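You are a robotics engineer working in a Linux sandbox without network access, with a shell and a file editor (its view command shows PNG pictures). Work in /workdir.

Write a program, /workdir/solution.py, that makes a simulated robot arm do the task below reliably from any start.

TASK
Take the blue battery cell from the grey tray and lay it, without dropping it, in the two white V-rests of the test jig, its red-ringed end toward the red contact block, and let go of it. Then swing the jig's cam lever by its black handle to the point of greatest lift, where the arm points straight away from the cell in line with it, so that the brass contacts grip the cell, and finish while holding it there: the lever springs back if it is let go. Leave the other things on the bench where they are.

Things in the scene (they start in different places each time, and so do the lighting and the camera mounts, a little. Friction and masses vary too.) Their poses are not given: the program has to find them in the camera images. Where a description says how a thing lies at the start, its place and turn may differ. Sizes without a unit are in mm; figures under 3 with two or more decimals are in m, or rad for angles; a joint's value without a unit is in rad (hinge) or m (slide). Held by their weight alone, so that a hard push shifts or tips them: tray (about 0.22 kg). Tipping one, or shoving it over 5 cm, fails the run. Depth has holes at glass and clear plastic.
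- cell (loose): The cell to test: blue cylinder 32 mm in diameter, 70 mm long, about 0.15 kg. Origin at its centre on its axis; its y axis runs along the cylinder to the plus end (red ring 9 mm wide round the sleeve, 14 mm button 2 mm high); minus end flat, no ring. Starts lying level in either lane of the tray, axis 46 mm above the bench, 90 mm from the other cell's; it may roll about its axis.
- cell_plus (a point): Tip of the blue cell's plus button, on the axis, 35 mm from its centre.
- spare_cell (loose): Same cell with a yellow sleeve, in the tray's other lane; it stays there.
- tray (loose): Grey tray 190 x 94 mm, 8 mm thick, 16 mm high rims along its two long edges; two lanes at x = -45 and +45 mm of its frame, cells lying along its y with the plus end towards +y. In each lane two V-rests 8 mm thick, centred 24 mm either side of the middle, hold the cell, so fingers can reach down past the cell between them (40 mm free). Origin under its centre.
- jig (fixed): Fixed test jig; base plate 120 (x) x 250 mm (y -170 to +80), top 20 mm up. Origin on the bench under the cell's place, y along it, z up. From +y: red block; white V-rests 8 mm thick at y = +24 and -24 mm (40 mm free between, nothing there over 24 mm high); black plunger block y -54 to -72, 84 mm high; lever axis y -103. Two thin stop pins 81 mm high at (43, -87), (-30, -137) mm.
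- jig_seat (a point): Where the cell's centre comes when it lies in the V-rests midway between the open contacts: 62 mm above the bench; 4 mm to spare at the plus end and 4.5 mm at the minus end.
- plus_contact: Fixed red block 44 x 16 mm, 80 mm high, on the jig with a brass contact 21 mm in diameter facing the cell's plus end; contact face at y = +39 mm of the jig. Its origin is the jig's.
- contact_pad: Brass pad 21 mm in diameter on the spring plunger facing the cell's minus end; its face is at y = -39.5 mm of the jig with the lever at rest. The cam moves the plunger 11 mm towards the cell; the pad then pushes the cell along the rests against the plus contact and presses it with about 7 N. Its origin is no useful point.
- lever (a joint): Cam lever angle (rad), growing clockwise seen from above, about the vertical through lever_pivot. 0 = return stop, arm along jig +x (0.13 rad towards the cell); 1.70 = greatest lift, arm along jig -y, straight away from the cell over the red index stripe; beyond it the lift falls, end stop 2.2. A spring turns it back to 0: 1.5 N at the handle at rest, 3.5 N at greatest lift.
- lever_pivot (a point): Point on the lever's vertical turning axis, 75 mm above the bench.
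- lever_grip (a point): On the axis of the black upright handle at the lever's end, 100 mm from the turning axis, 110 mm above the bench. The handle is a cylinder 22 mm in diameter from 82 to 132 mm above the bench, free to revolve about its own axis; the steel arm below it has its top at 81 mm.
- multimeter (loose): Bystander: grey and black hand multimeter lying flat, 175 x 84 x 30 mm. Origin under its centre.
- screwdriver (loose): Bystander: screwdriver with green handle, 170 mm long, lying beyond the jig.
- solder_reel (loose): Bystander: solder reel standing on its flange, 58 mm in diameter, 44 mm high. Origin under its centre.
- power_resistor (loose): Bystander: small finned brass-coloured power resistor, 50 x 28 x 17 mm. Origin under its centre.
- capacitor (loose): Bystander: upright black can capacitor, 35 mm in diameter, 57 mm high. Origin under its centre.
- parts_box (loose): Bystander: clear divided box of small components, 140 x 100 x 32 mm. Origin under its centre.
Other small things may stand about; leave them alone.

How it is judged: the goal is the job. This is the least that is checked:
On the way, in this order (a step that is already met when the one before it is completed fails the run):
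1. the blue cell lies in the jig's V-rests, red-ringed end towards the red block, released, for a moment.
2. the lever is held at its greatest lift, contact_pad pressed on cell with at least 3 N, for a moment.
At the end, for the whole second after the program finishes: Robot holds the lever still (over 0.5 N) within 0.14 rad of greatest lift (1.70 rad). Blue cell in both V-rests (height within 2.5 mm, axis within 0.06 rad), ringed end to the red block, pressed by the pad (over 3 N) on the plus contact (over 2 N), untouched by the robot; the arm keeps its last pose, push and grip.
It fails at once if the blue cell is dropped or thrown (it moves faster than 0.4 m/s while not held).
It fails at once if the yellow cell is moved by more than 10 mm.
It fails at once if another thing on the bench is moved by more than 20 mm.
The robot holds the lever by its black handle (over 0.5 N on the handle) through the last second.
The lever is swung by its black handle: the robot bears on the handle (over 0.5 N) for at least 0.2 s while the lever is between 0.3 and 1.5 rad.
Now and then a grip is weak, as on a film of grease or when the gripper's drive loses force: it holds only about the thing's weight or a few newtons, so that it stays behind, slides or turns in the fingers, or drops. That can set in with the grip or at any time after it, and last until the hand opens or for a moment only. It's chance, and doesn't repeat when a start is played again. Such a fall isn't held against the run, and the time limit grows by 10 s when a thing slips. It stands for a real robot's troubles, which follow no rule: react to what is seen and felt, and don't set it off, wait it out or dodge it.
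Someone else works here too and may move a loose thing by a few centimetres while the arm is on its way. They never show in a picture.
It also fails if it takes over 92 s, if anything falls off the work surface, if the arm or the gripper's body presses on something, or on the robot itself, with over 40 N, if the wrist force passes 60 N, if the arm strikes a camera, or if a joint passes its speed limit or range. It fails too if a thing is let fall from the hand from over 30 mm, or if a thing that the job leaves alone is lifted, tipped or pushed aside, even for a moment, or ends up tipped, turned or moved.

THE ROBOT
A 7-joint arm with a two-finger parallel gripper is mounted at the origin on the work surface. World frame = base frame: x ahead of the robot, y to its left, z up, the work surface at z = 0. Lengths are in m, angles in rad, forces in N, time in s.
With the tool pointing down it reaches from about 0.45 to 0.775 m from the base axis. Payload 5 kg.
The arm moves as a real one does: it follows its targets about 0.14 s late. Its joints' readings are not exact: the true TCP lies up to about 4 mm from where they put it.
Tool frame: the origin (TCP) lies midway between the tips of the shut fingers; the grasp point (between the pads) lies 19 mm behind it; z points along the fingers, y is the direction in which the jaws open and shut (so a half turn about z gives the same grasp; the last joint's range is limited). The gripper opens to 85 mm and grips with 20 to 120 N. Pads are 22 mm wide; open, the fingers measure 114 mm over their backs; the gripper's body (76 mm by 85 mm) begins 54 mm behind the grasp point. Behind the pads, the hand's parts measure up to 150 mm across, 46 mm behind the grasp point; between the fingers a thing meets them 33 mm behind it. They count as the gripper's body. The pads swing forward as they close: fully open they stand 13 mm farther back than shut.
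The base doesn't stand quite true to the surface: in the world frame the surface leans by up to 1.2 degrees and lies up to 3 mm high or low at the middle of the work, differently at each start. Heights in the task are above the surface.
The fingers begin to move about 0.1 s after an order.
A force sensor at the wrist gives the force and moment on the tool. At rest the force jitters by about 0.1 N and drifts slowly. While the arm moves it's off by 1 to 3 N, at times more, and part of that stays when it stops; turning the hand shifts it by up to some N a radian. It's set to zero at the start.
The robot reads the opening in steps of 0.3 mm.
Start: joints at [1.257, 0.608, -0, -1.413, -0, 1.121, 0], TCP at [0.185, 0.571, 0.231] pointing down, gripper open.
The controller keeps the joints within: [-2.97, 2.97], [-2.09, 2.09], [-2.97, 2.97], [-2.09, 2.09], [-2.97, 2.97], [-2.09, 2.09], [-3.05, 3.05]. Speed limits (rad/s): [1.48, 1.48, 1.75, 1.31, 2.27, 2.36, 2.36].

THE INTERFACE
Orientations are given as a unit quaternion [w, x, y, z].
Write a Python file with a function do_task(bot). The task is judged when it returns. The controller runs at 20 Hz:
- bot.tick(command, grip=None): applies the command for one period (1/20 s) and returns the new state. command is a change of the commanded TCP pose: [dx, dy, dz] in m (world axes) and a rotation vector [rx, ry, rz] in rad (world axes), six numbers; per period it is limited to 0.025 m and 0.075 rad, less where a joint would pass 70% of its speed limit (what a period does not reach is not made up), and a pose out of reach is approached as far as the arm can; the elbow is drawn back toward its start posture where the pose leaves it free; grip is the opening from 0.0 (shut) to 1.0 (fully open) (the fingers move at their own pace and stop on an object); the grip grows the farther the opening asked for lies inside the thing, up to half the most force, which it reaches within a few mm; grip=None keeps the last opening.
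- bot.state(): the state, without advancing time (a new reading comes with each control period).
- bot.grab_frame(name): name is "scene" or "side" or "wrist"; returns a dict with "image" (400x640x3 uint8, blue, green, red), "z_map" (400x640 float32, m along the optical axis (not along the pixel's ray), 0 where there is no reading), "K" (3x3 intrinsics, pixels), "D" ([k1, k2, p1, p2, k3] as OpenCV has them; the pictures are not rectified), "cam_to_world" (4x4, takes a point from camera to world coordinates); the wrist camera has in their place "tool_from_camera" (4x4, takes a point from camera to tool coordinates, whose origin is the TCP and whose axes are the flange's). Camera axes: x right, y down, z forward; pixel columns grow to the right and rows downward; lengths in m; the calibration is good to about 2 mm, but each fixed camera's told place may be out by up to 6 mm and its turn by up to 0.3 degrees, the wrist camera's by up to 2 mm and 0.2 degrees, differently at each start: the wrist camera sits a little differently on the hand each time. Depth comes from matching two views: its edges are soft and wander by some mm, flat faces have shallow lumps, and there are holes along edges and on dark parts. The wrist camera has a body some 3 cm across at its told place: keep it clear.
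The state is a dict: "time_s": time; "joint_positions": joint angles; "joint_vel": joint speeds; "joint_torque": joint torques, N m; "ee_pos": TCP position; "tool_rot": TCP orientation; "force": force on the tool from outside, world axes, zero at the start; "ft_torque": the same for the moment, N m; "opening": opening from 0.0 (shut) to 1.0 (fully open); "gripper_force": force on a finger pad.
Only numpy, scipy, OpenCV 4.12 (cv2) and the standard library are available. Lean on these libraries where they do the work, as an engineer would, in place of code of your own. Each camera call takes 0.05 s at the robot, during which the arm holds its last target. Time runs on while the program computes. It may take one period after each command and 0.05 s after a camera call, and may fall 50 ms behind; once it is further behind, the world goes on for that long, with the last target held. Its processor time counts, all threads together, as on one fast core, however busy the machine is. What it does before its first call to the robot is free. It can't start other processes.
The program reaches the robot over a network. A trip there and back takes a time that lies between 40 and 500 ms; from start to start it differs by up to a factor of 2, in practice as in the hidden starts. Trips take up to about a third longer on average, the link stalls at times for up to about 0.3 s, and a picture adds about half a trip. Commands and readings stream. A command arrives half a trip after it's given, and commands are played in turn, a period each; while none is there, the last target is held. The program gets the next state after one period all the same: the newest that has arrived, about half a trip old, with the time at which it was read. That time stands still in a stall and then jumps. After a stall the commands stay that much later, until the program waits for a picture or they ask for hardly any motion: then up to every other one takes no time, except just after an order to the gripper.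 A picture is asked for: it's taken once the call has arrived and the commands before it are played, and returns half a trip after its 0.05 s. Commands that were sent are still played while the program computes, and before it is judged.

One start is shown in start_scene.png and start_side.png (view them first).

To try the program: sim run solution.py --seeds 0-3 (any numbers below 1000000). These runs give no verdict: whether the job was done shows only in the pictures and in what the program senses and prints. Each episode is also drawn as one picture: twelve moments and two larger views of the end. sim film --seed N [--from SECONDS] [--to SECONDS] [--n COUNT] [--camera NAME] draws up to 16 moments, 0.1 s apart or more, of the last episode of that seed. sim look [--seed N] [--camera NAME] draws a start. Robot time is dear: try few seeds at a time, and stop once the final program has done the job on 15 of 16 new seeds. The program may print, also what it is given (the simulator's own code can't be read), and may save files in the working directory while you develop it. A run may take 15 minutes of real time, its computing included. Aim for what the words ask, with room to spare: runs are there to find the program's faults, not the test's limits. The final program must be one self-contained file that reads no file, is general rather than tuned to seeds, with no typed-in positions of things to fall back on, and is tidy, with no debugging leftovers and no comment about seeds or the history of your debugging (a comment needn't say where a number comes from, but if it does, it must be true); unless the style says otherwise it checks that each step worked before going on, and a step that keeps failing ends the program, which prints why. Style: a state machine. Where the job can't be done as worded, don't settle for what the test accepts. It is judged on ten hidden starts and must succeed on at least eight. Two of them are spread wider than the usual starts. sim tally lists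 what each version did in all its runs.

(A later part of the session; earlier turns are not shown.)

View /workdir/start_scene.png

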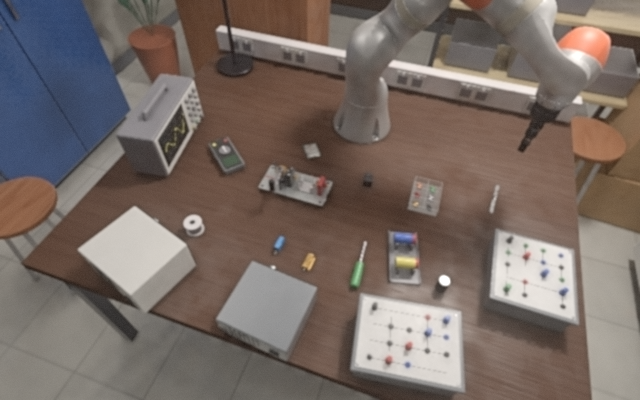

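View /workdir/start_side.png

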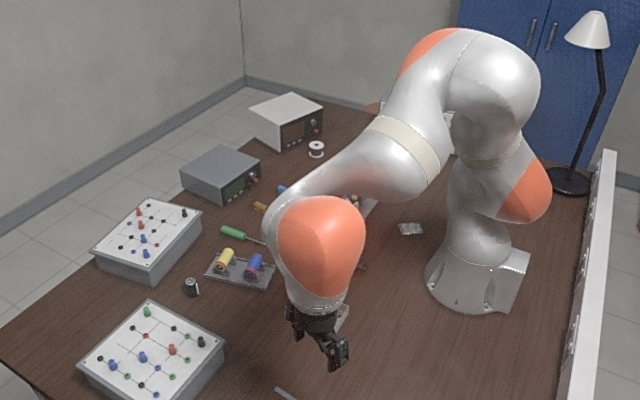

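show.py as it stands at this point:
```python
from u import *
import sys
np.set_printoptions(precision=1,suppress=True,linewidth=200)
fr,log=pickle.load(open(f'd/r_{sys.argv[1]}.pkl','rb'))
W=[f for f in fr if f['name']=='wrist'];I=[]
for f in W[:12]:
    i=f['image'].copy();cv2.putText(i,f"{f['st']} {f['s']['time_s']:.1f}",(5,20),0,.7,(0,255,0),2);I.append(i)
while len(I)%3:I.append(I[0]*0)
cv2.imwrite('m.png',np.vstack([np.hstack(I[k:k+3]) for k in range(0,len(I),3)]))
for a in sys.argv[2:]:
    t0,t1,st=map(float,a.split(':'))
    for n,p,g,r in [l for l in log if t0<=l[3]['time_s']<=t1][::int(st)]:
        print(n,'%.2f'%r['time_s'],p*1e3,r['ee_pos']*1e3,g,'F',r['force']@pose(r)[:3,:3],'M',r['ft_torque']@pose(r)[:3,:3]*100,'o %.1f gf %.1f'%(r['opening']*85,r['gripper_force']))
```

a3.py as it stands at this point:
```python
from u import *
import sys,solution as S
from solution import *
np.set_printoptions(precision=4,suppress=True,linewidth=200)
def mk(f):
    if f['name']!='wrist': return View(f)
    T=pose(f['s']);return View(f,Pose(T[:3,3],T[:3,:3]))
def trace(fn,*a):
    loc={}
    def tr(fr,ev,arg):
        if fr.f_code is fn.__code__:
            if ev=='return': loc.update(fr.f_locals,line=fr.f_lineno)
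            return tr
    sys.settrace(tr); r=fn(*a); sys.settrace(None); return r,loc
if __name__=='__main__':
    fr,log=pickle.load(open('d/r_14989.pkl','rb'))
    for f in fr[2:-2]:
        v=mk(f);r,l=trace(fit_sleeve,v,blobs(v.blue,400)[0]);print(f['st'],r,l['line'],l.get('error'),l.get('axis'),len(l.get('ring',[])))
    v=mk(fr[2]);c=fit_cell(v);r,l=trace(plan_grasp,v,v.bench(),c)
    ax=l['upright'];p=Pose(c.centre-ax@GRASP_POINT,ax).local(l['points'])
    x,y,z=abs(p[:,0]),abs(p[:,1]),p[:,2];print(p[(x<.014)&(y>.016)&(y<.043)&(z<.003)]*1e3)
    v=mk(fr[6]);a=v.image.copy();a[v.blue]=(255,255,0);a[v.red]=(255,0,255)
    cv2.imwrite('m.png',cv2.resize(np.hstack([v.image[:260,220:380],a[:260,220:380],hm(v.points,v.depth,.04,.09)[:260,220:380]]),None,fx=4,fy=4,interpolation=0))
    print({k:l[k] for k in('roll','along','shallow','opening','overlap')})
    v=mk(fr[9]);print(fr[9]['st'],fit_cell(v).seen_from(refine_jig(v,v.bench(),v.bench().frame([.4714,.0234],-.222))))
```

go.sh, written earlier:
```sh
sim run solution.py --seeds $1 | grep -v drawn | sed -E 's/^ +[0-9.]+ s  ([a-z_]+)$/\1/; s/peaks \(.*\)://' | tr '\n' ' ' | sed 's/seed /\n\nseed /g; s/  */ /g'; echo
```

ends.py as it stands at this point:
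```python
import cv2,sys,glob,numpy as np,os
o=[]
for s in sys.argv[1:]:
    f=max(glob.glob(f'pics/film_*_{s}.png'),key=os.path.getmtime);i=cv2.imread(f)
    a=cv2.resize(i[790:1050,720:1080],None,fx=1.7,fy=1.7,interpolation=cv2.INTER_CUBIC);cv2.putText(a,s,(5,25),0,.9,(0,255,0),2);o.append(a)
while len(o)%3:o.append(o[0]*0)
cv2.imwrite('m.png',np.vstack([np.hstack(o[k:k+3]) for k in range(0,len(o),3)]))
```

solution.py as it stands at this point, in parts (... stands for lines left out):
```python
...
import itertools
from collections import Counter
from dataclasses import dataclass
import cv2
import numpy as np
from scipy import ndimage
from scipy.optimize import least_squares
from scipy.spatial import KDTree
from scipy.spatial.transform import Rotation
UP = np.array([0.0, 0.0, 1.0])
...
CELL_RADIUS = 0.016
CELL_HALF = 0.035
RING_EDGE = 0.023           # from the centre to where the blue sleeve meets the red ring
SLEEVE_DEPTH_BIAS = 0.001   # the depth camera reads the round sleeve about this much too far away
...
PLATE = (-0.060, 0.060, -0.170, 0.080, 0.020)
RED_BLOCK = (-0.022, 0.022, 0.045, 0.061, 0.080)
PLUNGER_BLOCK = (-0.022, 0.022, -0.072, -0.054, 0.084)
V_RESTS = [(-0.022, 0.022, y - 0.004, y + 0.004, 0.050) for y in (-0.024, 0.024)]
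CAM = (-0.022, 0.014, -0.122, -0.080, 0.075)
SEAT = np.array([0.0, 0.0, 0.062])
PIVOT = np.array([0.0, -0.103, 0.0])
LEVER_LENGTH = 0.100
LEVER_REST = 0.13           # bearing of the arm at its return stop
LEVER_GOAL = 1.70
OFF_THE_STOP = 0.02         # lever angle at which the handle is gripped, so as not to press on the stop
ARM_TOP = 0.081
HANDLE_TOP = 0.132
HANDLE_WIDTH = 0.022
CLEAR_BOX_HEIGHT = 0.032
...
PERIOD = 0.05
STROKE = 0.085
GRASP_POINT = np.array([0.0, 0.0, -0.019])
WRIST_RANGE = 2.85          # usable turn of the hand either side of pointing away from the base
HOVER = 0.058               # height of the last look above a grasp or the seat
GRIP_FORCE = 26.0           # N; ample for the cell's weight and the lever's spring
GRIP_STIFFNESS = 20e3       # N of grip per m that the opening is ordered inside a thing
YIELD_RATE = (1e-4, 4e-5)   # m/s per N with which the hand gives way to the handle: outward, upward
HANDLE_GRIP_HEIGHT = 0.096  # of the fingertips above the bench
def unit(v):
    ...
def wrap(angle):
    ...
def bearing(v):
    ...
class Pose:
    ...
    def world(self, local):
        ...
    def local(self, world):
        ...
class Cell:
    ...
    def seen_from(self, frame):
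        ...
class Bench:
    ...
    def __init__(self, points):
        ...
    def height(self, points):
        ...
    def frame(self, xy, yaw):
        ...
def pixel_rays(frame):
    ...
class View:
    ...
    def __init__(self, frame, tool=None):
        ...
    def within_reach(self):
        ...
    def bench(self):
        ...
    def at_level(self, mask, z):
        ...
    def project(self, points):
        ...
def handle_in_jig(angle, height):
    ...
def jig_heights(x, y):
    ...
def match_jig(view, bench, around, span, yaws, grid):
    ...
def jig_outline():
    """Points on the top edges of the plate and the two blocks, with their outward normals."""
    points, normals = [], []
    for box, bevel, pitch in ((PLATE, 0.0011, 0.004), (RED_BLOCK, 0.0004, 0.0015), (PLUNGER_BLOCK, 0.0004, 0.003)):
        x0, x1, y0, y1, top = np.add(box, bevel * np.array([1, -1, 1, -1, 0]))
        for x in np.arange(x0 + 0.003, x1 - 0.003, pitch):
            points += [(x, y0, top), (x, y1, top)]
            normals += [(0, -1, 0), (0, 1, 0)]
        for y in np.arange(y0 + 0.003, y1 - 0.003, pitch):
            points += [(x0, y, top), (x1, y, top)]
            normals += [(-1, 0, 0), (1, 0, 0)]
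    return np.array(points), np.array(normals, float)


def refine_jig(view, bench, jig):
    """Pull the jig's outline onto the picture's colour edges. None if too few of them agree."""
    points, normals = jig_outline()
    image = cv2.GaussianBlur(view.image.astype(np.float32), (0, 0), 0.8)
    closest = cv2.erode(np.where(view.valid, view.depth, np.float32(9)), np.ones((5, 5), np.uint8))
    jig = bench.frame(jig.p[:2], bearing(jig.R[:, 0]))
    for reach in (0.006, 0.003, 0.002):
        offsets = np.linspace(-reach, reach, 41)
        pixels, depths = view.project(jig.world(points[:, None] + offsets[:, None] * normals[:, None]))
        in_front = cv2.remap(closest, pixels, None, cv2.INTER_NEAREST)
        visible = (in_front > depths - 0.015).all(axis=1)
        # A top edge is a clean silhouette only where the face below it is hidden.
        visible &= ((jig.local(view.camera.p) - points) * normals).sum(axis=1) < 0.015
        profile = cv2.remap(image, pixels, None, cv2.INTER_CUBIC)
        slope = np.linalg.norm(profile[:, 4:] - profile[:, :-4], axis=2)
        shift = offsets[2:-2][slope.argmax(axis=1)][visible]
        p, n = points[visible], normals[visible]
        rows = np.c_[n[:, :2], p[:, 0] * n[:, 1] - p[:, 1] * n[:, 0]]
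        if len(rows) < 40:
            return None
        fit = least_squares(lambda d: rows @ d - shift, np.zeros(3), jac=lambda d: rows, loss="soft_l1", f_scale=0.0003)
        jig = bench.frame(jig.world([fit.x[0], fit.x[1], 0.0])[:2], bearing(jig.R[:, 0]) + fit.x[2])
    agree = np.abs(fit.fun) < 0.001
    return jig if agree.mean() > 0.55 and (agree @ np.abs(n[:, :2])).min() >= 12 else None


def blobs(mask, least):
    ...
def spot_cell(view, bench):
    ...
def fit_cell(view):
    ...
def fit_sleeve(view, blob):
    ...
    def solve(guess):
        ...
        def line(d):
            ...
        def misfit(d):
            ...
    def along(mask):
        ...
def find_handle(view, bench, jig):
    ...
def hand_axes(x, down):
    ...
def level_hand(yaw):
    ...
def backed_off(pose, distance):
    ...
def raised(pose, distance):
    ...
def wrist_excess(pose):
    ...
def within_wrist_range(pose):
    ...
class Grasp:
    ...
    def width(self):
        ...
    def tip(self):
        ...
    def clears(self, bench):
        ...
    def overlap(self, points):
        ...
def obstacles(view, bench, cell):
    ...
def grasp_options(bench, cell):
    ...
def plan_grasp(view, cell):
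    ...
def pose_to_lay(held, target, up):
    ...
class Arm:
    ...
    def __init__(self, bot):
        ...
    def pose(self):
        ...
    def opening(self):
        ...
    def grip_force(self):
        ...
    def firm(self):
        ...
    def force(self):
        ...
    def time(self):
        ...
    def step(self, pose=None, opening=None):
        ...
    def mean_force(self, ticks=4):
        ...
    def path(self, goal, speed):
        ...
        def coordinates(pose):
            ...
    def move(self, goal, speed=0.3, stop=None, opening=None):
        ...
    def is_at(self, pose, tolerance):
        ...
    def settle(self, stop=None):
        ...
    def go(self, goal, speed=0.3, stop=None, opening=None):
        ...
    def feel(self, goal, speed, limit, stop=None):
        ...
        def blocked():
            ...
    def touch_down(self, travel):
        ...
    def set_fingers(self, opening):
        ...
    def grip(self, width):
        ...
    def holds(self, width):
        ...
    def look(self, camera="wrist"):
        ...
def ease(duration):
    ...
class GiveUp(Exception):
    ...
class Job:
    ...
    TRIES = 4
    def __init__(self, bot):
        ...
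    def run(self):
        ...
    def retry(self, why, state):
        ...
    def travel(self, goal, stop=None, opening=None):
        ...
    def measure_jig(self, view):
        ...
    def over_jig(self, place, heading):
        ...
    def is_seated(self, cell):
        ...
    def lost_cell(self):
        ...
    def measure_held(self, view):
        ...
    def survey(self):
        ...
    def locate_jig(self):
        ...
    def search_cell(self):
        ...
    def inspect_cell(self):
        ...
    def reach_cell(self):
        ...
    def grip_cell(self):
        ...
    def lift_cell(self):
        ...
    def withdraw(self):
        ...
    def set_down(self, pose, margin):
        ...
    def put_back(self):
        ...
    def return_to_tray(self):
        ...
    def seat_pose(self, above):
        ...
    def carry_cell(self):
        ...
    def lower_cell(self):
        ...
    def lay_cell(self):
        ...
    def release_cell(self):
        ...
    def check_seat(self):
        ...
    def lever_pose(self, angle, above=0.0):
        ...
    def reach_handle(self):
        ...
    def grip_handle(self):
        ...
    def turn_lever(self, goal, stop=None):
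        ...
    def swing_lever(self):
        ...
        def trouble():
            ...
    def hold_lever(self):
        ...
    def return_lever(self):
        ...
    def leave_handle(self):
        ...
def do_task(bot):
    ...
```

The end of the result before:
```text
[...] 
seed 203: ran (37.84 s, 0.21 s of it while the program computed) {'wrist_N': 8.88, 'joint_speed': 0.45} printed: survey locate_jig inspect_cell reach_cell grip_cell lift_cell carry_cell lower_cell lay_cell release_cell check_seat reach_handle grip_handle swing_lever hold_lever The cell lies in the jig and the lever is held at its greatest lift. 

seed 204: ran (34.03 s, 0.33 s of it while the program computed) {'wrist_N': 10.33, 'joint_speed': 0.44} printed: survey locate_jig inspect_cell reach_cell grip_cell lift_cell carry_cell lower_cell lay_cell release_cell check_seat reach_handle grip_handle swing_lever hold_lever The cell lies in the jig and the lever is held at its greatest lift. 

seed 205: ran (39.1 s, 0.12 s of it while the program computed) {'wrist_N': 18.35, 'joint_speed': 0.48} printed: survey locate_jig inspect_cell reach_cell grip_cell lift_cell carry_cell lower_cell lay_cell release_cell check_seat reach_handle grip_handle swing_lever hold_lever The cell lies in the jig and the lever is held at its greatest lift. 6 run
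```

```bash
cd /workdir; bash go.sh 206-210
```

```text


seed 206: ran (38.75 s, 0.21 s of it while the program computed) {'wrist_N': 10.55, 'joint_speed': 0.57} printed: survey locate_jig inspect_cell reach_cell grip_cell lift_cell carry_cell lower_cell lay_cell release_cell check_seat reach_handle grip_handle swing_lever hold_lever The cell lies in the jig and the lever is held at its greatest lift. 

seed 207: ran (38.48 s, 0.36 s of it while the program computed) {'wrist_N': 24.03, 'joint_speed': 0.42} printed: survey locate_jig the jig's edges don't fit the picture locate_jig the jig's edges don't fit the picture locate_jig inspect_cell reach_cell grip_cell lift_cell carry_cell lower_cell lay_cell release_cell check_seat reach_handle grip_handle swing_lever hold_lever The cell lies in the jig and the lever is held at its greatest lift. 

seed 208: ran (39.21 s, 0.22 s of it while the program computed) {'wrist_N': 9.4, 'joint_speed': 0.43} printed: survey locate_jig inspect_cell reach_cell grip_cell lift_cell carry_cell lower_cell lay_cell release_cell check_seat reach_handle grip_handle swing_lever hold_lever The cell lies in the jig and the lever is held at its greatest lift. 

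seed 209: ran (36.63 s, 0.23 s of it while the program computed) {'wrist_N': 13.07, 'joint_speed': 0.45} printed: survey locate_jig inspect_cell reach_cell grip_cell lift_cell carry_cell lower_cell lay_cell release_cell check_seat reach_handle grip_handle swing_lever hold_lever The cell lies in the jig and the lever is held at its greatest lift. 

seed 210: ran (37.68 s, 0.23 s of it while the program computed) {'wrist_N': 10.33, 'joint_speed': 0.43} printed: survey locate_jig inspect_cell reach_cell grip_cell lift_cell carry_cell lower_cell lay_cell release_cell check_seat reach_handle grip_handle swing_lever hold_lever The cell lies in the jig and the lever is held at its greatest lift. 5 run
```

```bash
cd /workdir; cat solution.py hook.py > dev.py; sim run dev.py --seeds 207 | grep -v -e ' s  ' | tee o.txt; T=$(grep tag o.txt | awk '{print $2}'); python3 show.py $T; cat > a8.py <<E
from a3 import *
fr,log=pickle.load(open('d/r_$T.pkl','rb'));v=mk(fr[0])
jig,_=match_jig(v,v.bench(),(.55,0),.6,np.arange(-np.pi,np.pi,.1),.005);o=[]
for f in fr[1:]:
    if f['st'] in('locate_jig','carry_cell','check_seat'):
        v=mk(f)
        if f['st']=='locate_jig': jig,_=match_jig(v,v.bench(),jig.world([0,-.045,0])[:2],.19,bearing(jig.R[:,0])+np.arange(-.15,.16,.025),.0025)
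        j,l=trace(refine_jig,v,v.bench(),jig);print(f['st'],jig.p,l['jig'].p,l['agree'].mean(),l['agree']@abs(l['n'][:,:2]));jig=l['jig']
        im=cv2.resize(f['image'],None,fx=3,fy=3,interpolation=cv2.INTER_CUBIC)
        for p,a in zip(v.project(jig.world(l['p']+l['fit'].fun[:,None]*-l['n']))[0],l['agree']): cv2.circle(im,(int(p[0]*3+1),int(p[1]*3+1)),2,(0,255,0) if a else (255,0,255),-1)
        o.append(im[:1000,550:1300])
cv2.imwrite('m2.png',np.hstack([o[0],o[-2],o[-1]]))
E
python3 a8.py
```

View /workdir/m2.png

```text
seed 207: ran (39.74 s, 0.32 s of it while the program computed)
  peaks (forces smoothed over 0.04 s; joint_speed as a share of its limit): {'wrist_N': 21.56, 'joint_speed': 0.43}
  printed:
          match 0.83 [0.452 0.075 0.008] 0.06
          spot [435. 409.  60.]
          match 0.70 [ 0.457  0.075 -0.   ] 0.06
          jig False [458.5  74.9  61.8] 0.058
             the jig's edges don't fit the picture
          match 0.76 [ 0.461  0.075 -0.   ] 0.03
          jig False [462.1  74.9  61.8] 0.033
             the jig's edges don't fit the picture
          match 0.73 [ 0.46   0.075 -0.   ] 0.06
          jig False [461.   74.9  61.8] 0.058
             the jig's edges don't fit the picture
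          match 0.74 [ 0.46   0.075 -0.   ] 0.06
          jig True [459.8  75.1  61.9] 0.035
          world [432. 416.  47.] cell in jig [-15.6 341.2  46.4] [ 0.19   0.982 -0.004]
          held [  0.3  -2.  -19.3] [ 1.     0.008 -0.004] [0.0004 0.0019] open 31.1 gf 26.2
          held [  0.3  -2.  -19.4] [ 1.     0.015 -0.003] [0.0001 0.0012] open 31.1 gf 26.2
          jig True [459.8  75.1  62.7] 0.041
          held [  0.2  -1.9 -19.4] [ 1.    -0.002  0.003] [0.0002 0.0055] open 31.1 gf 26.2
          touch True after 0.5
          jig True [463.4  75.2  62.2] 0.035
          world [464.  77.  63.] cell in jig [ 0.6  1.5 62.9] [-0.003  1.    -0.006]
          handle -0.00836099420394909
    The cell lies in the jig and the lever is held at its greatest lift.
    peaks {'locate_jig': 1.6, 'inspect_cell': 2.0, 'reach_cell': 1.8, 'grip_cell': 2.5, 'lift_cell': 2.9, 'carry_cell': 3.6, 'lower_cell': 2.5, 'lay_cell': 6.6, 'release_cell': 21.7, 'check_seat': 1.7, 'reach_handle': 2.3, 'grip_handle': 4.4, 'swing_lever': 17.9, 'hold_lever': 12.6} give [0.002  0.0001] end F [ 9.991  -3.6774 -6.5772] 0.02105889929742389 32.5715571641922
    maxq [1.26 0.9  0.27 1.91 0.23 1.12 1.59]
    tag 36992
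seed 207 drawn, picture: /workdir/pics/film_33_207.png
1 run
locate_jig [ 0.4574  0.0749 -0.0002] [ 0.4588  0.0751 -0.0002] 0.5294117647058824 [78. 39.]
locate_jig [ 0.4613  0.0751 -0.0002] [ 0.4588  0.0751 -0.0001] 0.5616438356164384 [85. 38.]
locate_jig [ 0.4601  0.075  -0.0001] [ 0.4587  0.0753 -0.0001] 0.5429864253393665 [83. 37.]
locate_jig [ 0.4601  0.0752 -0.0002] [ 0.4586  0.0751 -0.0001] 0.5630630630630631 [82. 43.]
carry_cell [ 0.4586  0.0751 -0.0001] [0.4587 0.075  0.0007] 0.8278145695364238 [63. 62.]
check_seat [0.4587 0.075  0.0007] [0.4624 0.0752 0.0002] 0.7254901960784313 [65. 46.]
```

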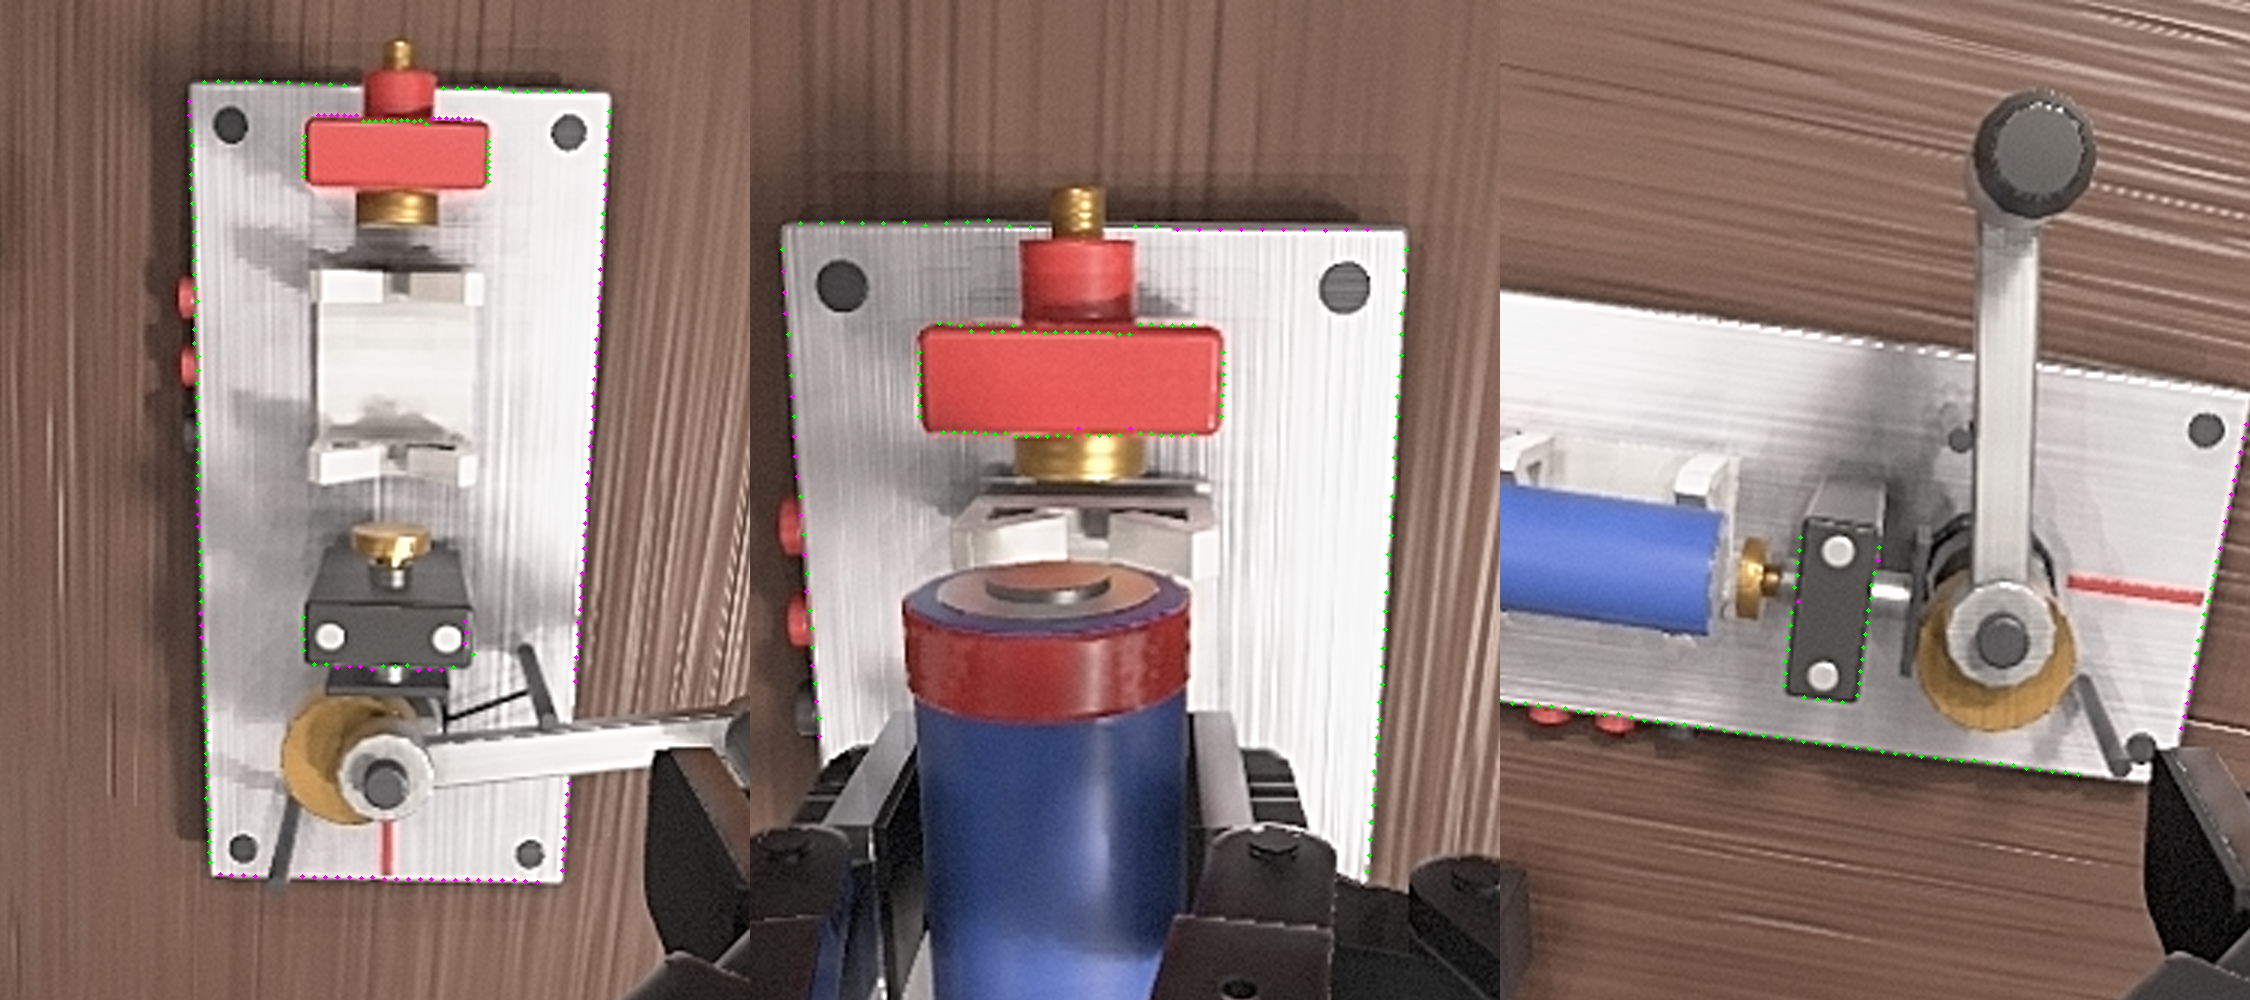

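```bash
cd /workdir; python3 - <<'E'
s=open('solution.py').read()
def rep(a,b,n=1):
    global s
    assert s.count(a)==n,(a,s.count(a)); s=s.replace(a,b)
def between(a,b,new):
    global s
    i=s.index(a);j=s.index(b,i); s=s[:i]+new+s[j:]
rep("(PLATE, 0.0011, 0.004)","(PLATE, 0.0008, 0.004)")
rep("for reach in (0.006, 0.003, 0.002):","for reach in (0.007, 0.004, 0.003):")
between("        rows = np.c_[n[:, :2], p[:, 0]","\n\ndef blobs",'''        if len(p) < 40:
            return None
        # Unknowns: x, y, yaw, and how much wider the plate and the blocks look with the light on their bevels.
        on_plate = p[:, 2] == PLATE[4]
        edges = np.c_[n[:, :2], p[:, 0] * n[:, 1] - p[:, 1] * n[:, 0], on_plate, ~on_plate]
        rows = np.vstack([edges, 3.0 * np.eye(5)[3:]])
        wanted = np.r_[shift, 0.0, 0.0]
        fit = least_squares(lambda d: rows @ d - wanted, np.zeros(5), lambda d: rows, loss="soft_l1", f_scale=0.0004)
        jig = bench.frame(jig.world([fit.x[0], fit.x[1], 0.0])[:2], bearing(jig.R[:, 0]) + fit.x[2])
    agree = np.abs(edges @ fit.x - shift) < 0.001
    return jig if agree.mean() > 0.5 and (agree @ np.abs(n[:, :2])).min() >= 12 else None
''')
open('solution.py','w').write(s)
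E
cat > a9.py <<'E'
from a3 import *
import glob
for fn in sorted(glob.glob('d/r_*.pkl')):
    fr,log=pickle.load(open(fn,'rb'));v=mk(fr[0]);jig,_=match_jig(v,v.bench(),(.55,0),.6,np.arange(-np.pi,np.pi,.1),.005);j0=None;o=''
    for f in fr[1:-2]:
        if f['st'] in('locate_jig','carry_cell','check_seat'):
            v=mk(f)
            if f['st']=='locate_jig': jig,_=match_jig(v,v.bench(),jig.world([0,-.045,0])[:2],.19,bearing(jig.R[:,0])+np.arange(-.15,.16,.025),.0025)
            jig,l=trace(refine_jig,v,v.bench(),jig);j0=j0 or jig
            o+=' | %s %.2f %s w%s'%(f['st'][:3],l['agree'].mean(),((j0.local(jig.world(SEAT))-SEAT)[:2]*1e3).round(1),(l['fit'].x[3:]*1e3).round(1))
            if f['st']=='locate_jig': bad=refine_jig(v,v.bench(),Pose(jig.p+[.015,.015,0],jig.R)) is not None
    print(fn[4:9],o,'accepts wrong:',bad)
E
python3 a9.py
```

```text
11575  | loc 0.94 [-0. -0.] w[0.2 0.6] | car 0.86 [-0.6  0.6] w[-0.2  0.3] accepts wrong: False
14989  | loc 0.99 [0. 0.] w[-0.1  0.4] accepts wrong: True
23171  | loc 0.98 [ 0. -0.] w[-0.6 -0.1] | car 0.83 [-0.6  0.2] w[-0.9 -0.3] accepts wrong: False
25508  | loc 0.94 [ 0. -0.] w[-0.3 -0.1] accepts wrong: False
27050  | loc 0.92 [-0.  0.] w[0.3 0.5] | car 0.71 [-0.8  0.9] w[-0.1  0.1] accepts wrong: False
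33340  | loc 0.98 [-0. -0.] w[-0.5 -0.1] | car 0.89 [-0.7  0.4] w[-0.6 -0.2] accepts wrong: False
36752  | loc 0.94 [-0.  0.] w[0.1 0.2] | car 0.90 [-0.8  0.8] w[-0.1 -0.2] accepts wrong: False
36992  | loc 0.91 [0. 0.] w[0.7 0.7] | loc 0.91 [-0. -0.] w[0.7 0.6] | loc 0.91 [-0.1  0.1] w[0.7 0.6] | loc 0.91 [-0.1 -0. ] w[0.7 0.7] | car 0.86 [-0.6  0.3] w[ 0.3 -0.1] accepts wrong: True
40282  | loc 0.99 [-0. -0.] w[-0.1  0.4] | car 0.97 [-0.2  0.4] w[-0.3  0.2] accepts wrong: True
55255  | loc 0.95 [ 0. -0.] w[0.3 0.3] | car 0.96 [-0.9  0.4] w[ 0.  -0.2] accepts wrong: False
57795  | loc 0.93 [ 0. -0.] w[0.1 0.3] | car 0.83 [-0.5  1.1] w[-0.2 -0.1] accepts wrong: False
77335  | loc 0.96 [0. 0.] w[-0.5  0.1] | car 0.80 [-0.4 -0.1] w[-0.6  0.1] accepts wrong: True
80020  | loc 0.96 [-0. -0.] w[-0.   0.4] | car 0.77 [-0.4  0.5] w[-0.2  0.1] accepts wrong: False
96316  | loc 0.97 [-0.  0.] w[-0.2  0.1] | car 1.00 [-0.7  1. ] w[-0.5 -0.2] accepts wrong: True
98509  | loc 0.95 [-0.  0.] w[-0.2  0.4] | car 0.84 [-0.6  1.1] w[-0.6  0. ] accepts wrong: True
```

```bash
cd /workdir; sed -i 's/agree.mean() > 0.5 and/agree.mean() > 0.65 and/' solution.py; sed -i "s/fr\[1:-2\]/fr[1:]/; s/bad=refine_jig(v,v.bench(),Pose(jig.p+\[.015,.015,0\],jig.R)) is not None/b=refine_jig(v,v.bench(),Pose(jig.p+[.015,.015,0],jig.R));bad=b is not None and np.linalg.norm(b.p-jig.p).round(4)/" a9.py; python3 a9.py | sed 's/w\[[^]]*\]//g'; awk 'length>120' solution.py
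```

```text
11575  | loc 0.94 [-0. -0.]  | car 0.86 [-0.6  0.6]  | che 0.85 [ 2.6 -1.7]  accepts wrong: False
14989  | loc 0.99 [0. 0.]  accepts wrong: False
23171  | loc 0.98 [ 0. -0.]  | car 0.83 [-0.6  0.2]  | che 1.00 [1.4 0.5]  accepts wrong: False
25508  | loc 0.94 [ 0. -0.]  | car 0.85 [-1.  1.]  | che 0.95 [ 0.7 -0.9]  accepts wrong: False
27050  | loc 0.92 [-0.  0.]  | car 0.71 [-0.8  0.9]  | che 0.87 [-0.2 -0. ]  accepts wrong: False
33340  | loc 0.98 [-0. -0.]  | car 0.89 [-0.7  0.4]  | che 0.98 [ 2.6 -0.9]  accepts wrong: False
36752  | loc 0.94 [-0.  0.]  | car 0.90 [-0.8  0.8]  | che 0.98 [0.3 0.8]  accepts wrong: False
36992  | loc 0.91 [0. 0.]  | loc 0.91 [-0. -0.]  | loc 0.91 [-0.1  0.1]  | loc 0.91 [-0.1 -0. ]  | car 0.86 [-0.6  0.3]  | che 0.90 [4.  0.4]  accepts wrong: False
40282  | loc 0.99 [-0. -0.]  | car 0.97 [-0.2  0.4]  | che 0.95 [ 1.9 -0.2]  accepts wrong: False
55255  | loc 0.95 [ 0. -0.]  | car 0.96 [-0.9  0.4]  | che 0.97 [1.4 0.9]  | che 0.98 [1.2 1.2]  accepts wrong: False
57795  | loc 0.93 [ 0. -0.]  | car 0.83 [-0.5  1.1]  | che 0.90 [1.6 2.6]  accepts wrong: False
77335  | loc 0.96 [0. 0.]  | car 0.80 [-0.4 -0.1]  | che 0.96 [0.5 0.4]  accepts wrong: 0.0221
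80020  | loc 0.96 [-0. -0.]  | car 0.77 [-0.4  0.5]  | che 0.95 [1.8 0.8]  accepts wrong: False
96316  | loc 0.97 [-0.  0.]  | car 1.00 [-0.7  1. ]  | che 0.97 [-0.1  0.9]  accepts wrong: False
98509  | loc 0.95 [-0.  0.]  | car 0.84 [-0.6  1.1]  | che 0.84 [1.8 0.3]  accepts wrong: False
```

```bash
cd /workdir; sed -i 's/| tr/| tr/; s#; echo$# | sed "s/survey locate_jig inspect_cell reach_cell grip_cell lift_cell/[start]/; s/carry_cell lower_cell lay_cell release_cell check_seat reach_handle grip_handle swing_lever hold_lever/[rest]/"; echo#' go.sh; bash go.sh 300-305
```

```text


seed 300: ran (43.11 s, 0.21 s of it while the program computed) {'wrist_N': 12.86, 'joint_speed': 0.44} printed: [start] [rest] The cell lies in the jig and the lever is held at its greatest lift. 

seed 301: ran (41.76 s, 0.27 s of it while the program computed) {'wrist_N': 7.77, 'joint_speed': 0.47} printed: [start] [rest] The cell lies in the jig and the lever is held at its greatest lift. 

seed 302: ran (37.95 s, 0.3 s of it while the program computed) {'wrist_N': 10.27, 'joint_speed': 0.49} printed: [start] [rest] The cell lies in the jig and the lever is held at its greatest lift. 

seed 303: ran (39.27 s, 0.26 s of it while the program computed) {'wrist_N': 10.02, 'joint_speed': 0.56} printed: [start] [rest] The cell lies in the jig and the lever is held at its greatest lift. 

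seed 304: ran (44.56 s, 0.26 s of it while the program computed) {'wrist_N': 17.97, 'joint_speed': 0.44} printed: survey locate_jig inspect_cell reach_cell grip_cell the fingers have no firm hold of the cell withdraw inspect_cell reach_cell grip_cell lift_cell [rest] The cell lies in the jig and the lever is held at its greatest lift. 

seed 305: ran (39.09 s, 0.15 s of it while the program computed) {'wrist_N': 10.21, 'joint_speed': 0.49} printed: [start] [rest] The cell lies in the jig and the lever is held at its greatest lift. 6 run
```

```bash
cd /workdir; bash go.sh 306-310; sim film --seed 304 --from 8 --to 19 --n 12 --camera wrist
```

```text


seed 306: ran (35.78 s, 0.17 s of it while the program computed) {'wrist_N': 9.0, 'joint_speed': 0.49} printed: [start] [rest] The cell lies in the jig and the lever is held at its greatest lift. 

seed 307: ran (36.03 s, 0.29 s of it while the program computed) {'wrist_N': 10.93, 'joint_speed': 0.54} printed: [start] [rest] The cell lies in the jig and the lever is held at its greatest lift. 

seed 308: ran (40.06 s, 0.12 s of it while the program computed) {'wrist_N': 22.32, 'joint_speed': 0.43} printed: [start] [rest] The cell lies in the jig and the lever is held at its greatest lift. 

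seed 309: ran (40.08 s, 0.24 s of it while the program computed) {'wrist_N': 13.55, 'joint_speed': 0.56} printed: [start] [rest] The cell lies in the jig and the lever is held at its greatest lift. 

seed 310: ran (39.45 s, 0.2 s of it while the program computed) {'wrist_N': 15.94, 'joint_speed': 0.43} printed: [start] [rest] The cell lies in the jig and the lever is held at its greatest lift. 5 run 
picture: /workdir/pics/part_1_304.png
```

View /workdir/pics/part_1_304.png

```bash
cd /workdir; bash go.sh 311-315
```

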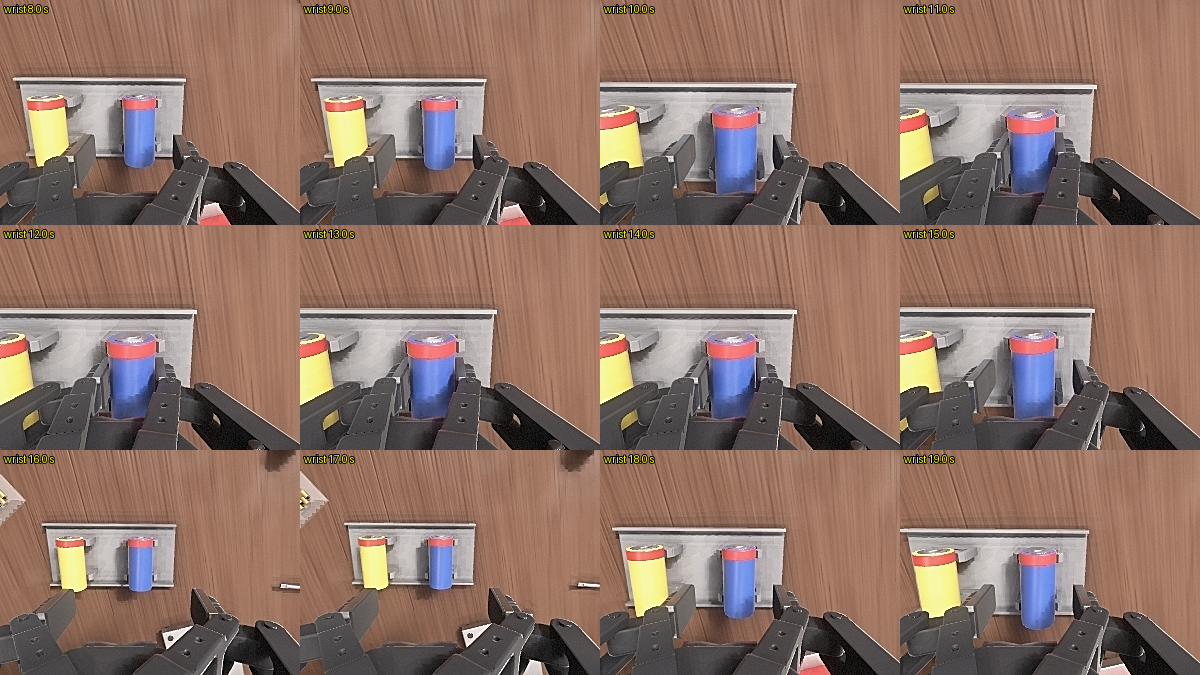

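```text


seed 311: ran (41.27 s, 0.32 s of it while the program computed) {'wrist_N': 10.68, 'joint_speed': 0.53} printed: [start] [rest] The cell lies in the jig and the lever is held at its greatest lift. 

seed 312: ran (41.11 s, 0.19 s of it while the program computed) {'wrist_N': 7.36, 'joint_speed': 0.54} printed: [start] [rest] The cell lies in the jig and the lever is held at its greatest lift. 

seed 313: ran (37.29 s, 0.26 s of it while the program computed) {'wrist_N': 12.95, 'joint_speed': 0.5} printed: [start] [rest] The cell lies in the jig and the lever is held at its greatest lift. 

seed 314: ran (36.22 s, 0.25 s of it while the program computed) {'wrist_N': 12.17, 'joint_speed': 0.51} printed: [start] [rest] The cell lies in the jig and the lever is held at its greatest lift. 

seed 315: ran (36.85 s, 0.19 s of it while the program computed) {'wrist_N': 10.64, 'joint_speed': 0.46} printed: [start] [rest] The cell lies in the jig and the lever is held at its greatest lift. 5 run
```

```bash
cd /workdir; python3 - <<'E'
import cv2,glob,os,numpy as np
o=[];w=[]
for s in range(300,316):
    i=cv2.imread(max(glob.glob(f'pics/film_*_{s}.png'),key=os.path.getmtime))
    a=cv2.resize(i[810:1050,730:1060],None,fx=1.45,fy=1.45,interpolation=cv2.INTER_CUBIC);cv2.putText(a,str(s),(5,25),0,.9,(0,255,0),2);o.append(a)
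    b=cv2.resize(i[880:1125,130:430],None,fx=1.2,fy=1.2);cv2.putText(b,str(s),(5,25),0,.9,(0,255,0),2);w.append(b)
for n,x in(('m',o),('m2',w)): cv2.imwrite(n+'.png',np.vstack([np.hstack(x[k:k+4]) for k in range(0,16,4)]))
E
sim tally | tail -8; grep -n -i -E "seed|debug|DBG|pickle|open\(" solution.py; wc -l solution.py
```

View /workdir/m.png

View /workdir/m2.png

```text
version 9, dev.py: 1 runs, on seeds 7; peak wrist force 3 N, highest fall 0 mm, largest shift of a thing to be left alone 1 mm
version 10, dev.py: 1 runs, on seeds 8; peak wrist force 4 N, highest fall 0 mm, largest shift of a thing to be left alone 1 mm
version 11, dev.py: 1 runs, on seeds 7; peak wrist force 9 N, highest fall 53 mm, largest shift of a thing to be left alone 16 mm
version 12, dev.py: 1 runs, on seeds 8; peak wrist force 12 N, highest fall 43 mm, largest shift of a thing to be left alone 65 mm
version 13, dev.py: 5 runs, on seeds 100-104; peak wrist force 14 N, highest fall 3 mm, largest shift of a thing to be left alone 1 mm
version 14, solution.py: 11 runs, on seeds 200-210; peak wrist force 24 N, highest fall 0 mm, largest shift of a thing to be left alone 2 mm
version 15, dev.py: 1 runs, on seeds 207; peak wrist force 22 N, highest fall 0 mm, largest shift of a thing to be left alone 2 mm
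version 16, solution.py as it stands: 16 runs, on seeds 300-315; peak wrist force 22 N, highest fall 0 mm, largest shift of a thing to be left alone 3 mm
974 solution.py
```

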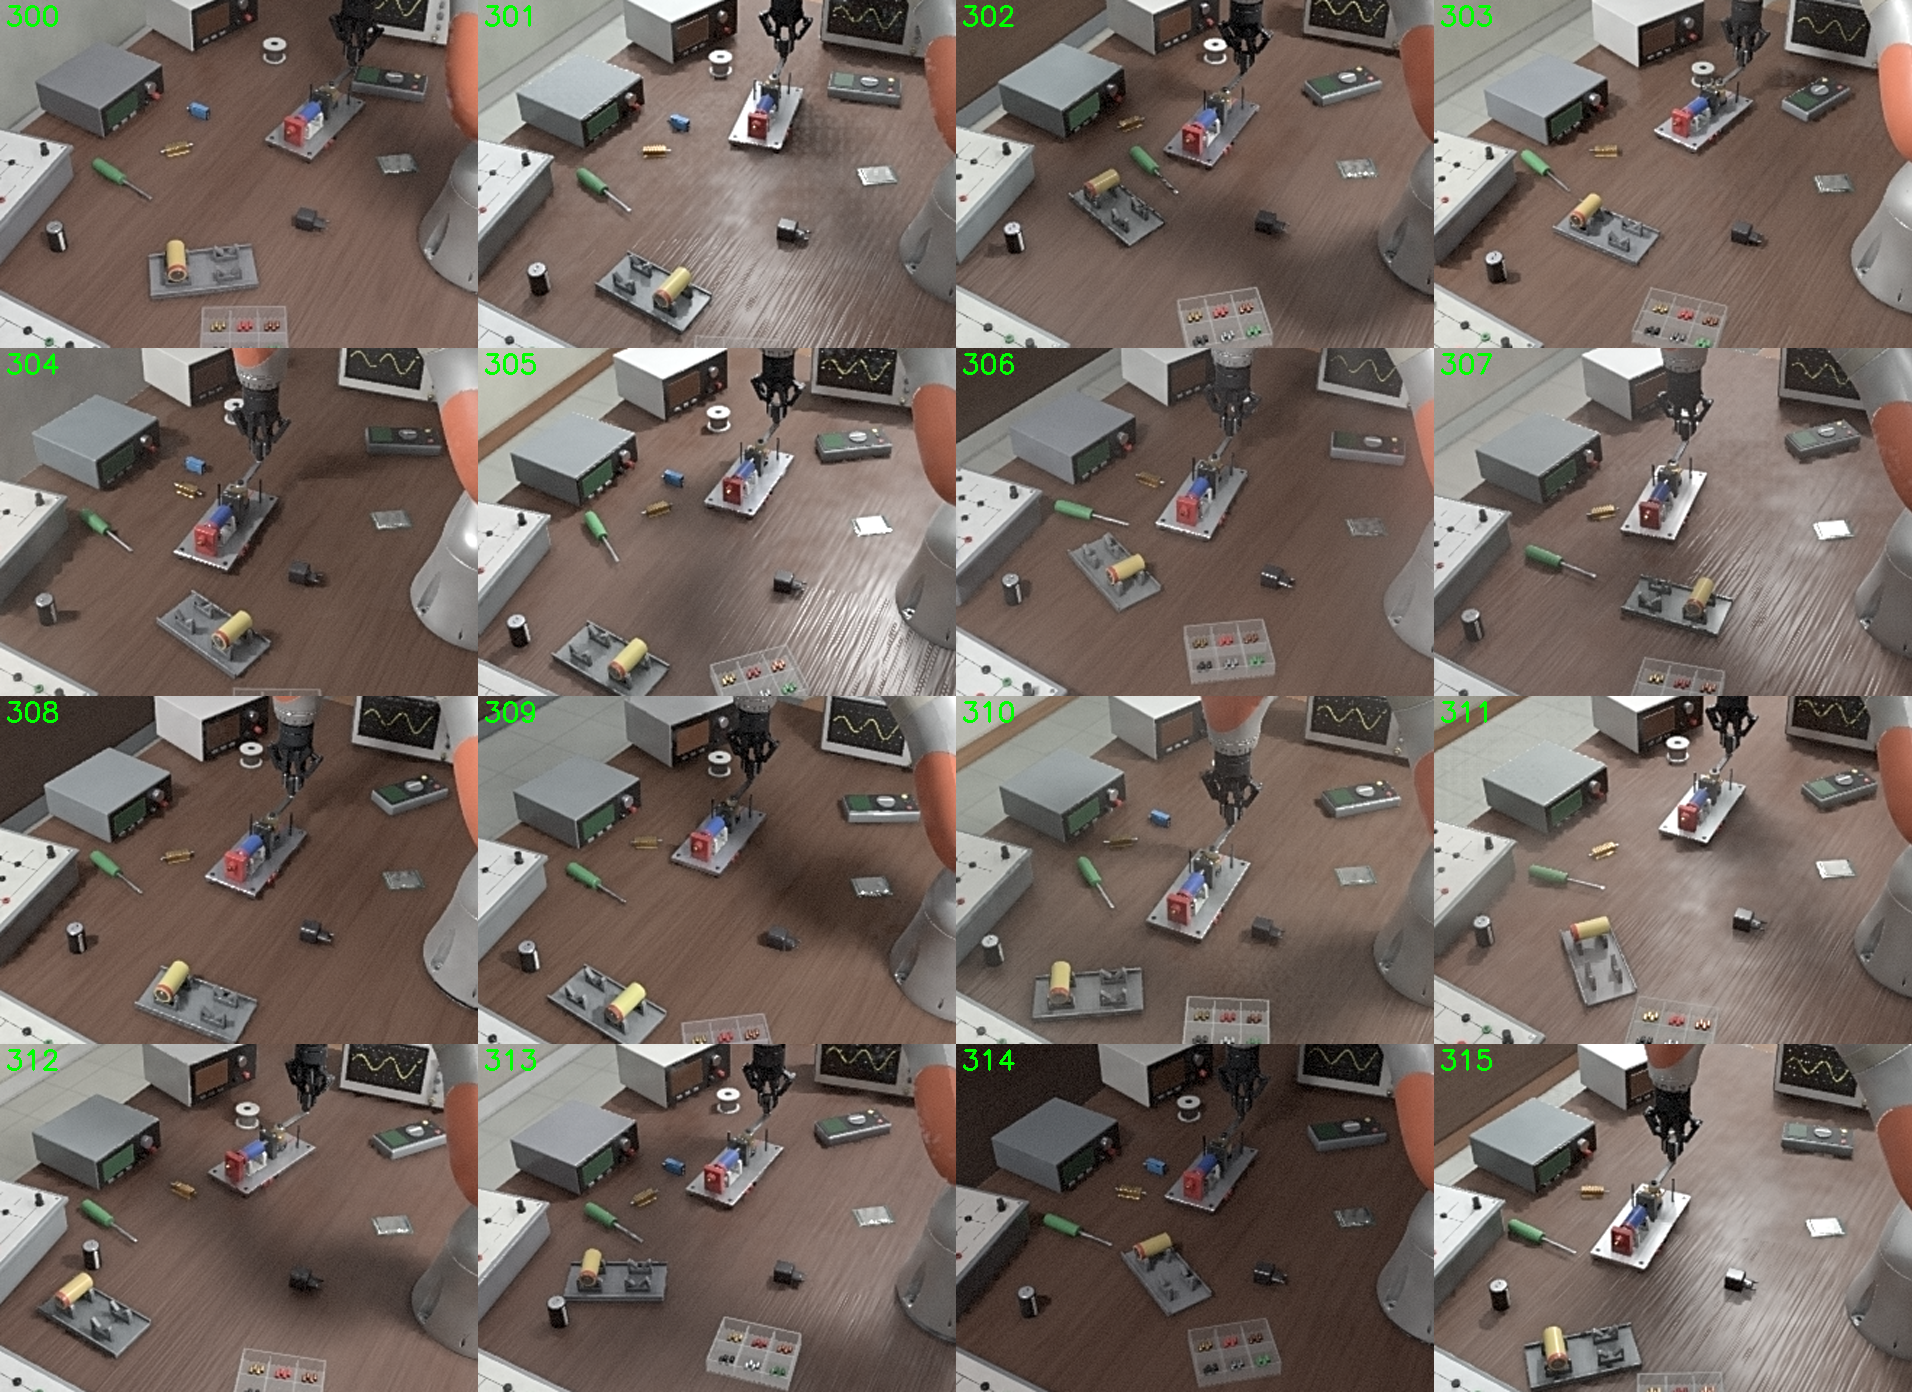

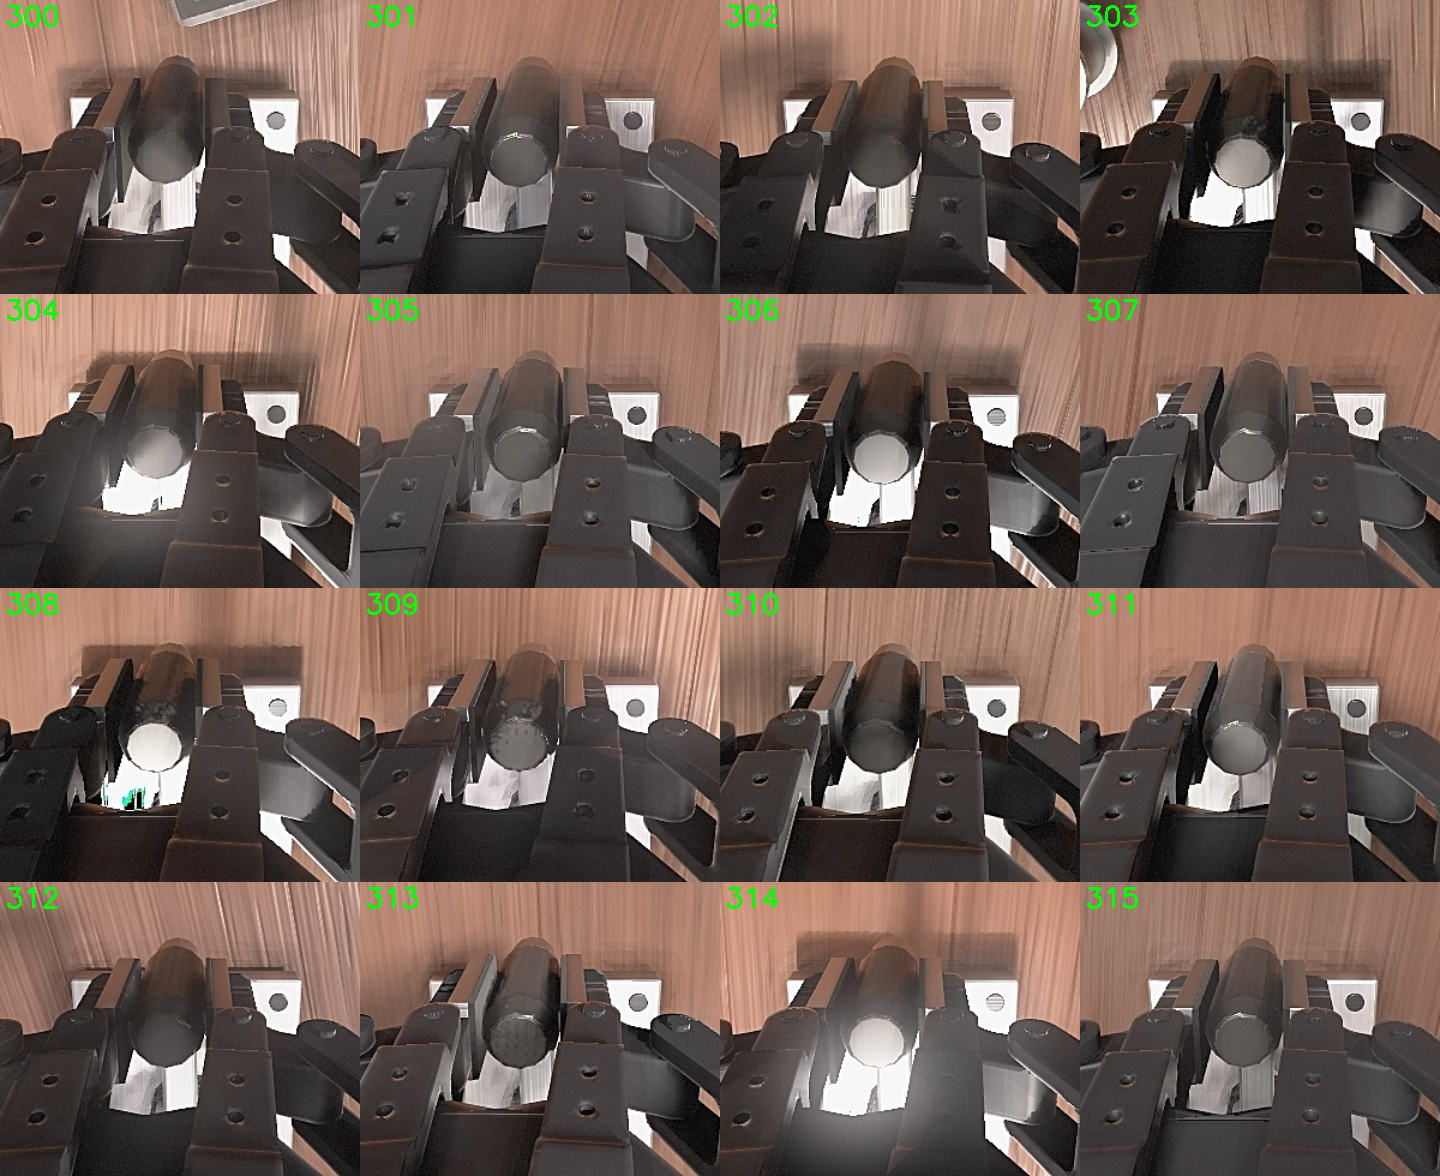

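```bash
cd /workdir; sim tally; mkdir -p dev && mv a?.py x?.py ex?.py per.py u.py hook.py dev.py show.py ends.py go.sh o.txt m*.png d dev/; rm -rf __pycache__; ls
```

```text
versions 1-4: 5 runs
version 5, dev.py: 4 runs, on seeds 1-4; peak wrist force 12 N, highest fall 0 mm, largest shift of a thing to be left alone 2 mm
version 6, dev.py: 1 runs, on seeds 5; peak wrist force 12 N, highest fall 77 mm, largest shift of a thing to be left alone 0 mm
version 7, dev.py: 1 runs, on seeds 6; peak wrist force 19 N, highest fall 27 mm, largest shift of a thing to be left alone 0 mm
version 8, dev.py: 1 runs, on seeds 7; peak wrist force 3 N, highest fall 53 mm, largest shift of a thing to be left alone 18 mm
version 9, dev.py: 1 runs, on seeds 7; peak wrist force 3 N, highest fall 0 mm, largest shift of a thing to be left alone 1 mm
version 10, dev.py: 1 runs, on seeds 8; peak wrist force 4 N, highest fall 0 mm, largest shift of a thing to be left alone 1 mm
version 11, dev.py: 1 runs, on seeds 7; peak wrist force 9 N, highest fall 53 mm, largest shift of a thing to be left alone 16 mm
version 12, dev.py: 1 runs, on seeds 8; peak wrist force 12 N, highest fall 43 mm, largest shift of a thing to be left alone 65 mm
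version 13, dev.py: 5 runs, on seeds 100-104; peak wrist force 14 N, highest fall 3 mm, largest shift of a thing to be left alone 1 mm
version 14, solution.py: 11 runs, on seeds 200-210; peak wrist force 24 N, highest fall 0 mm, largest shift of a thing to be left alone 2 mm
version 15, dev.py: 1 runs, on seeds 207; peak wrist force 22 N, highest fall 0 mm, largest shift of a thing to be left alone 2 mm
version 16, solution.py as it stands: 16 runs, on seeds 300-315; peak wrist force 22 N, highest fall 0 mm, largest shift of a thing to be left alone 3 mm
dev
pics
solution.py
start_scene.png
start_side.png
```

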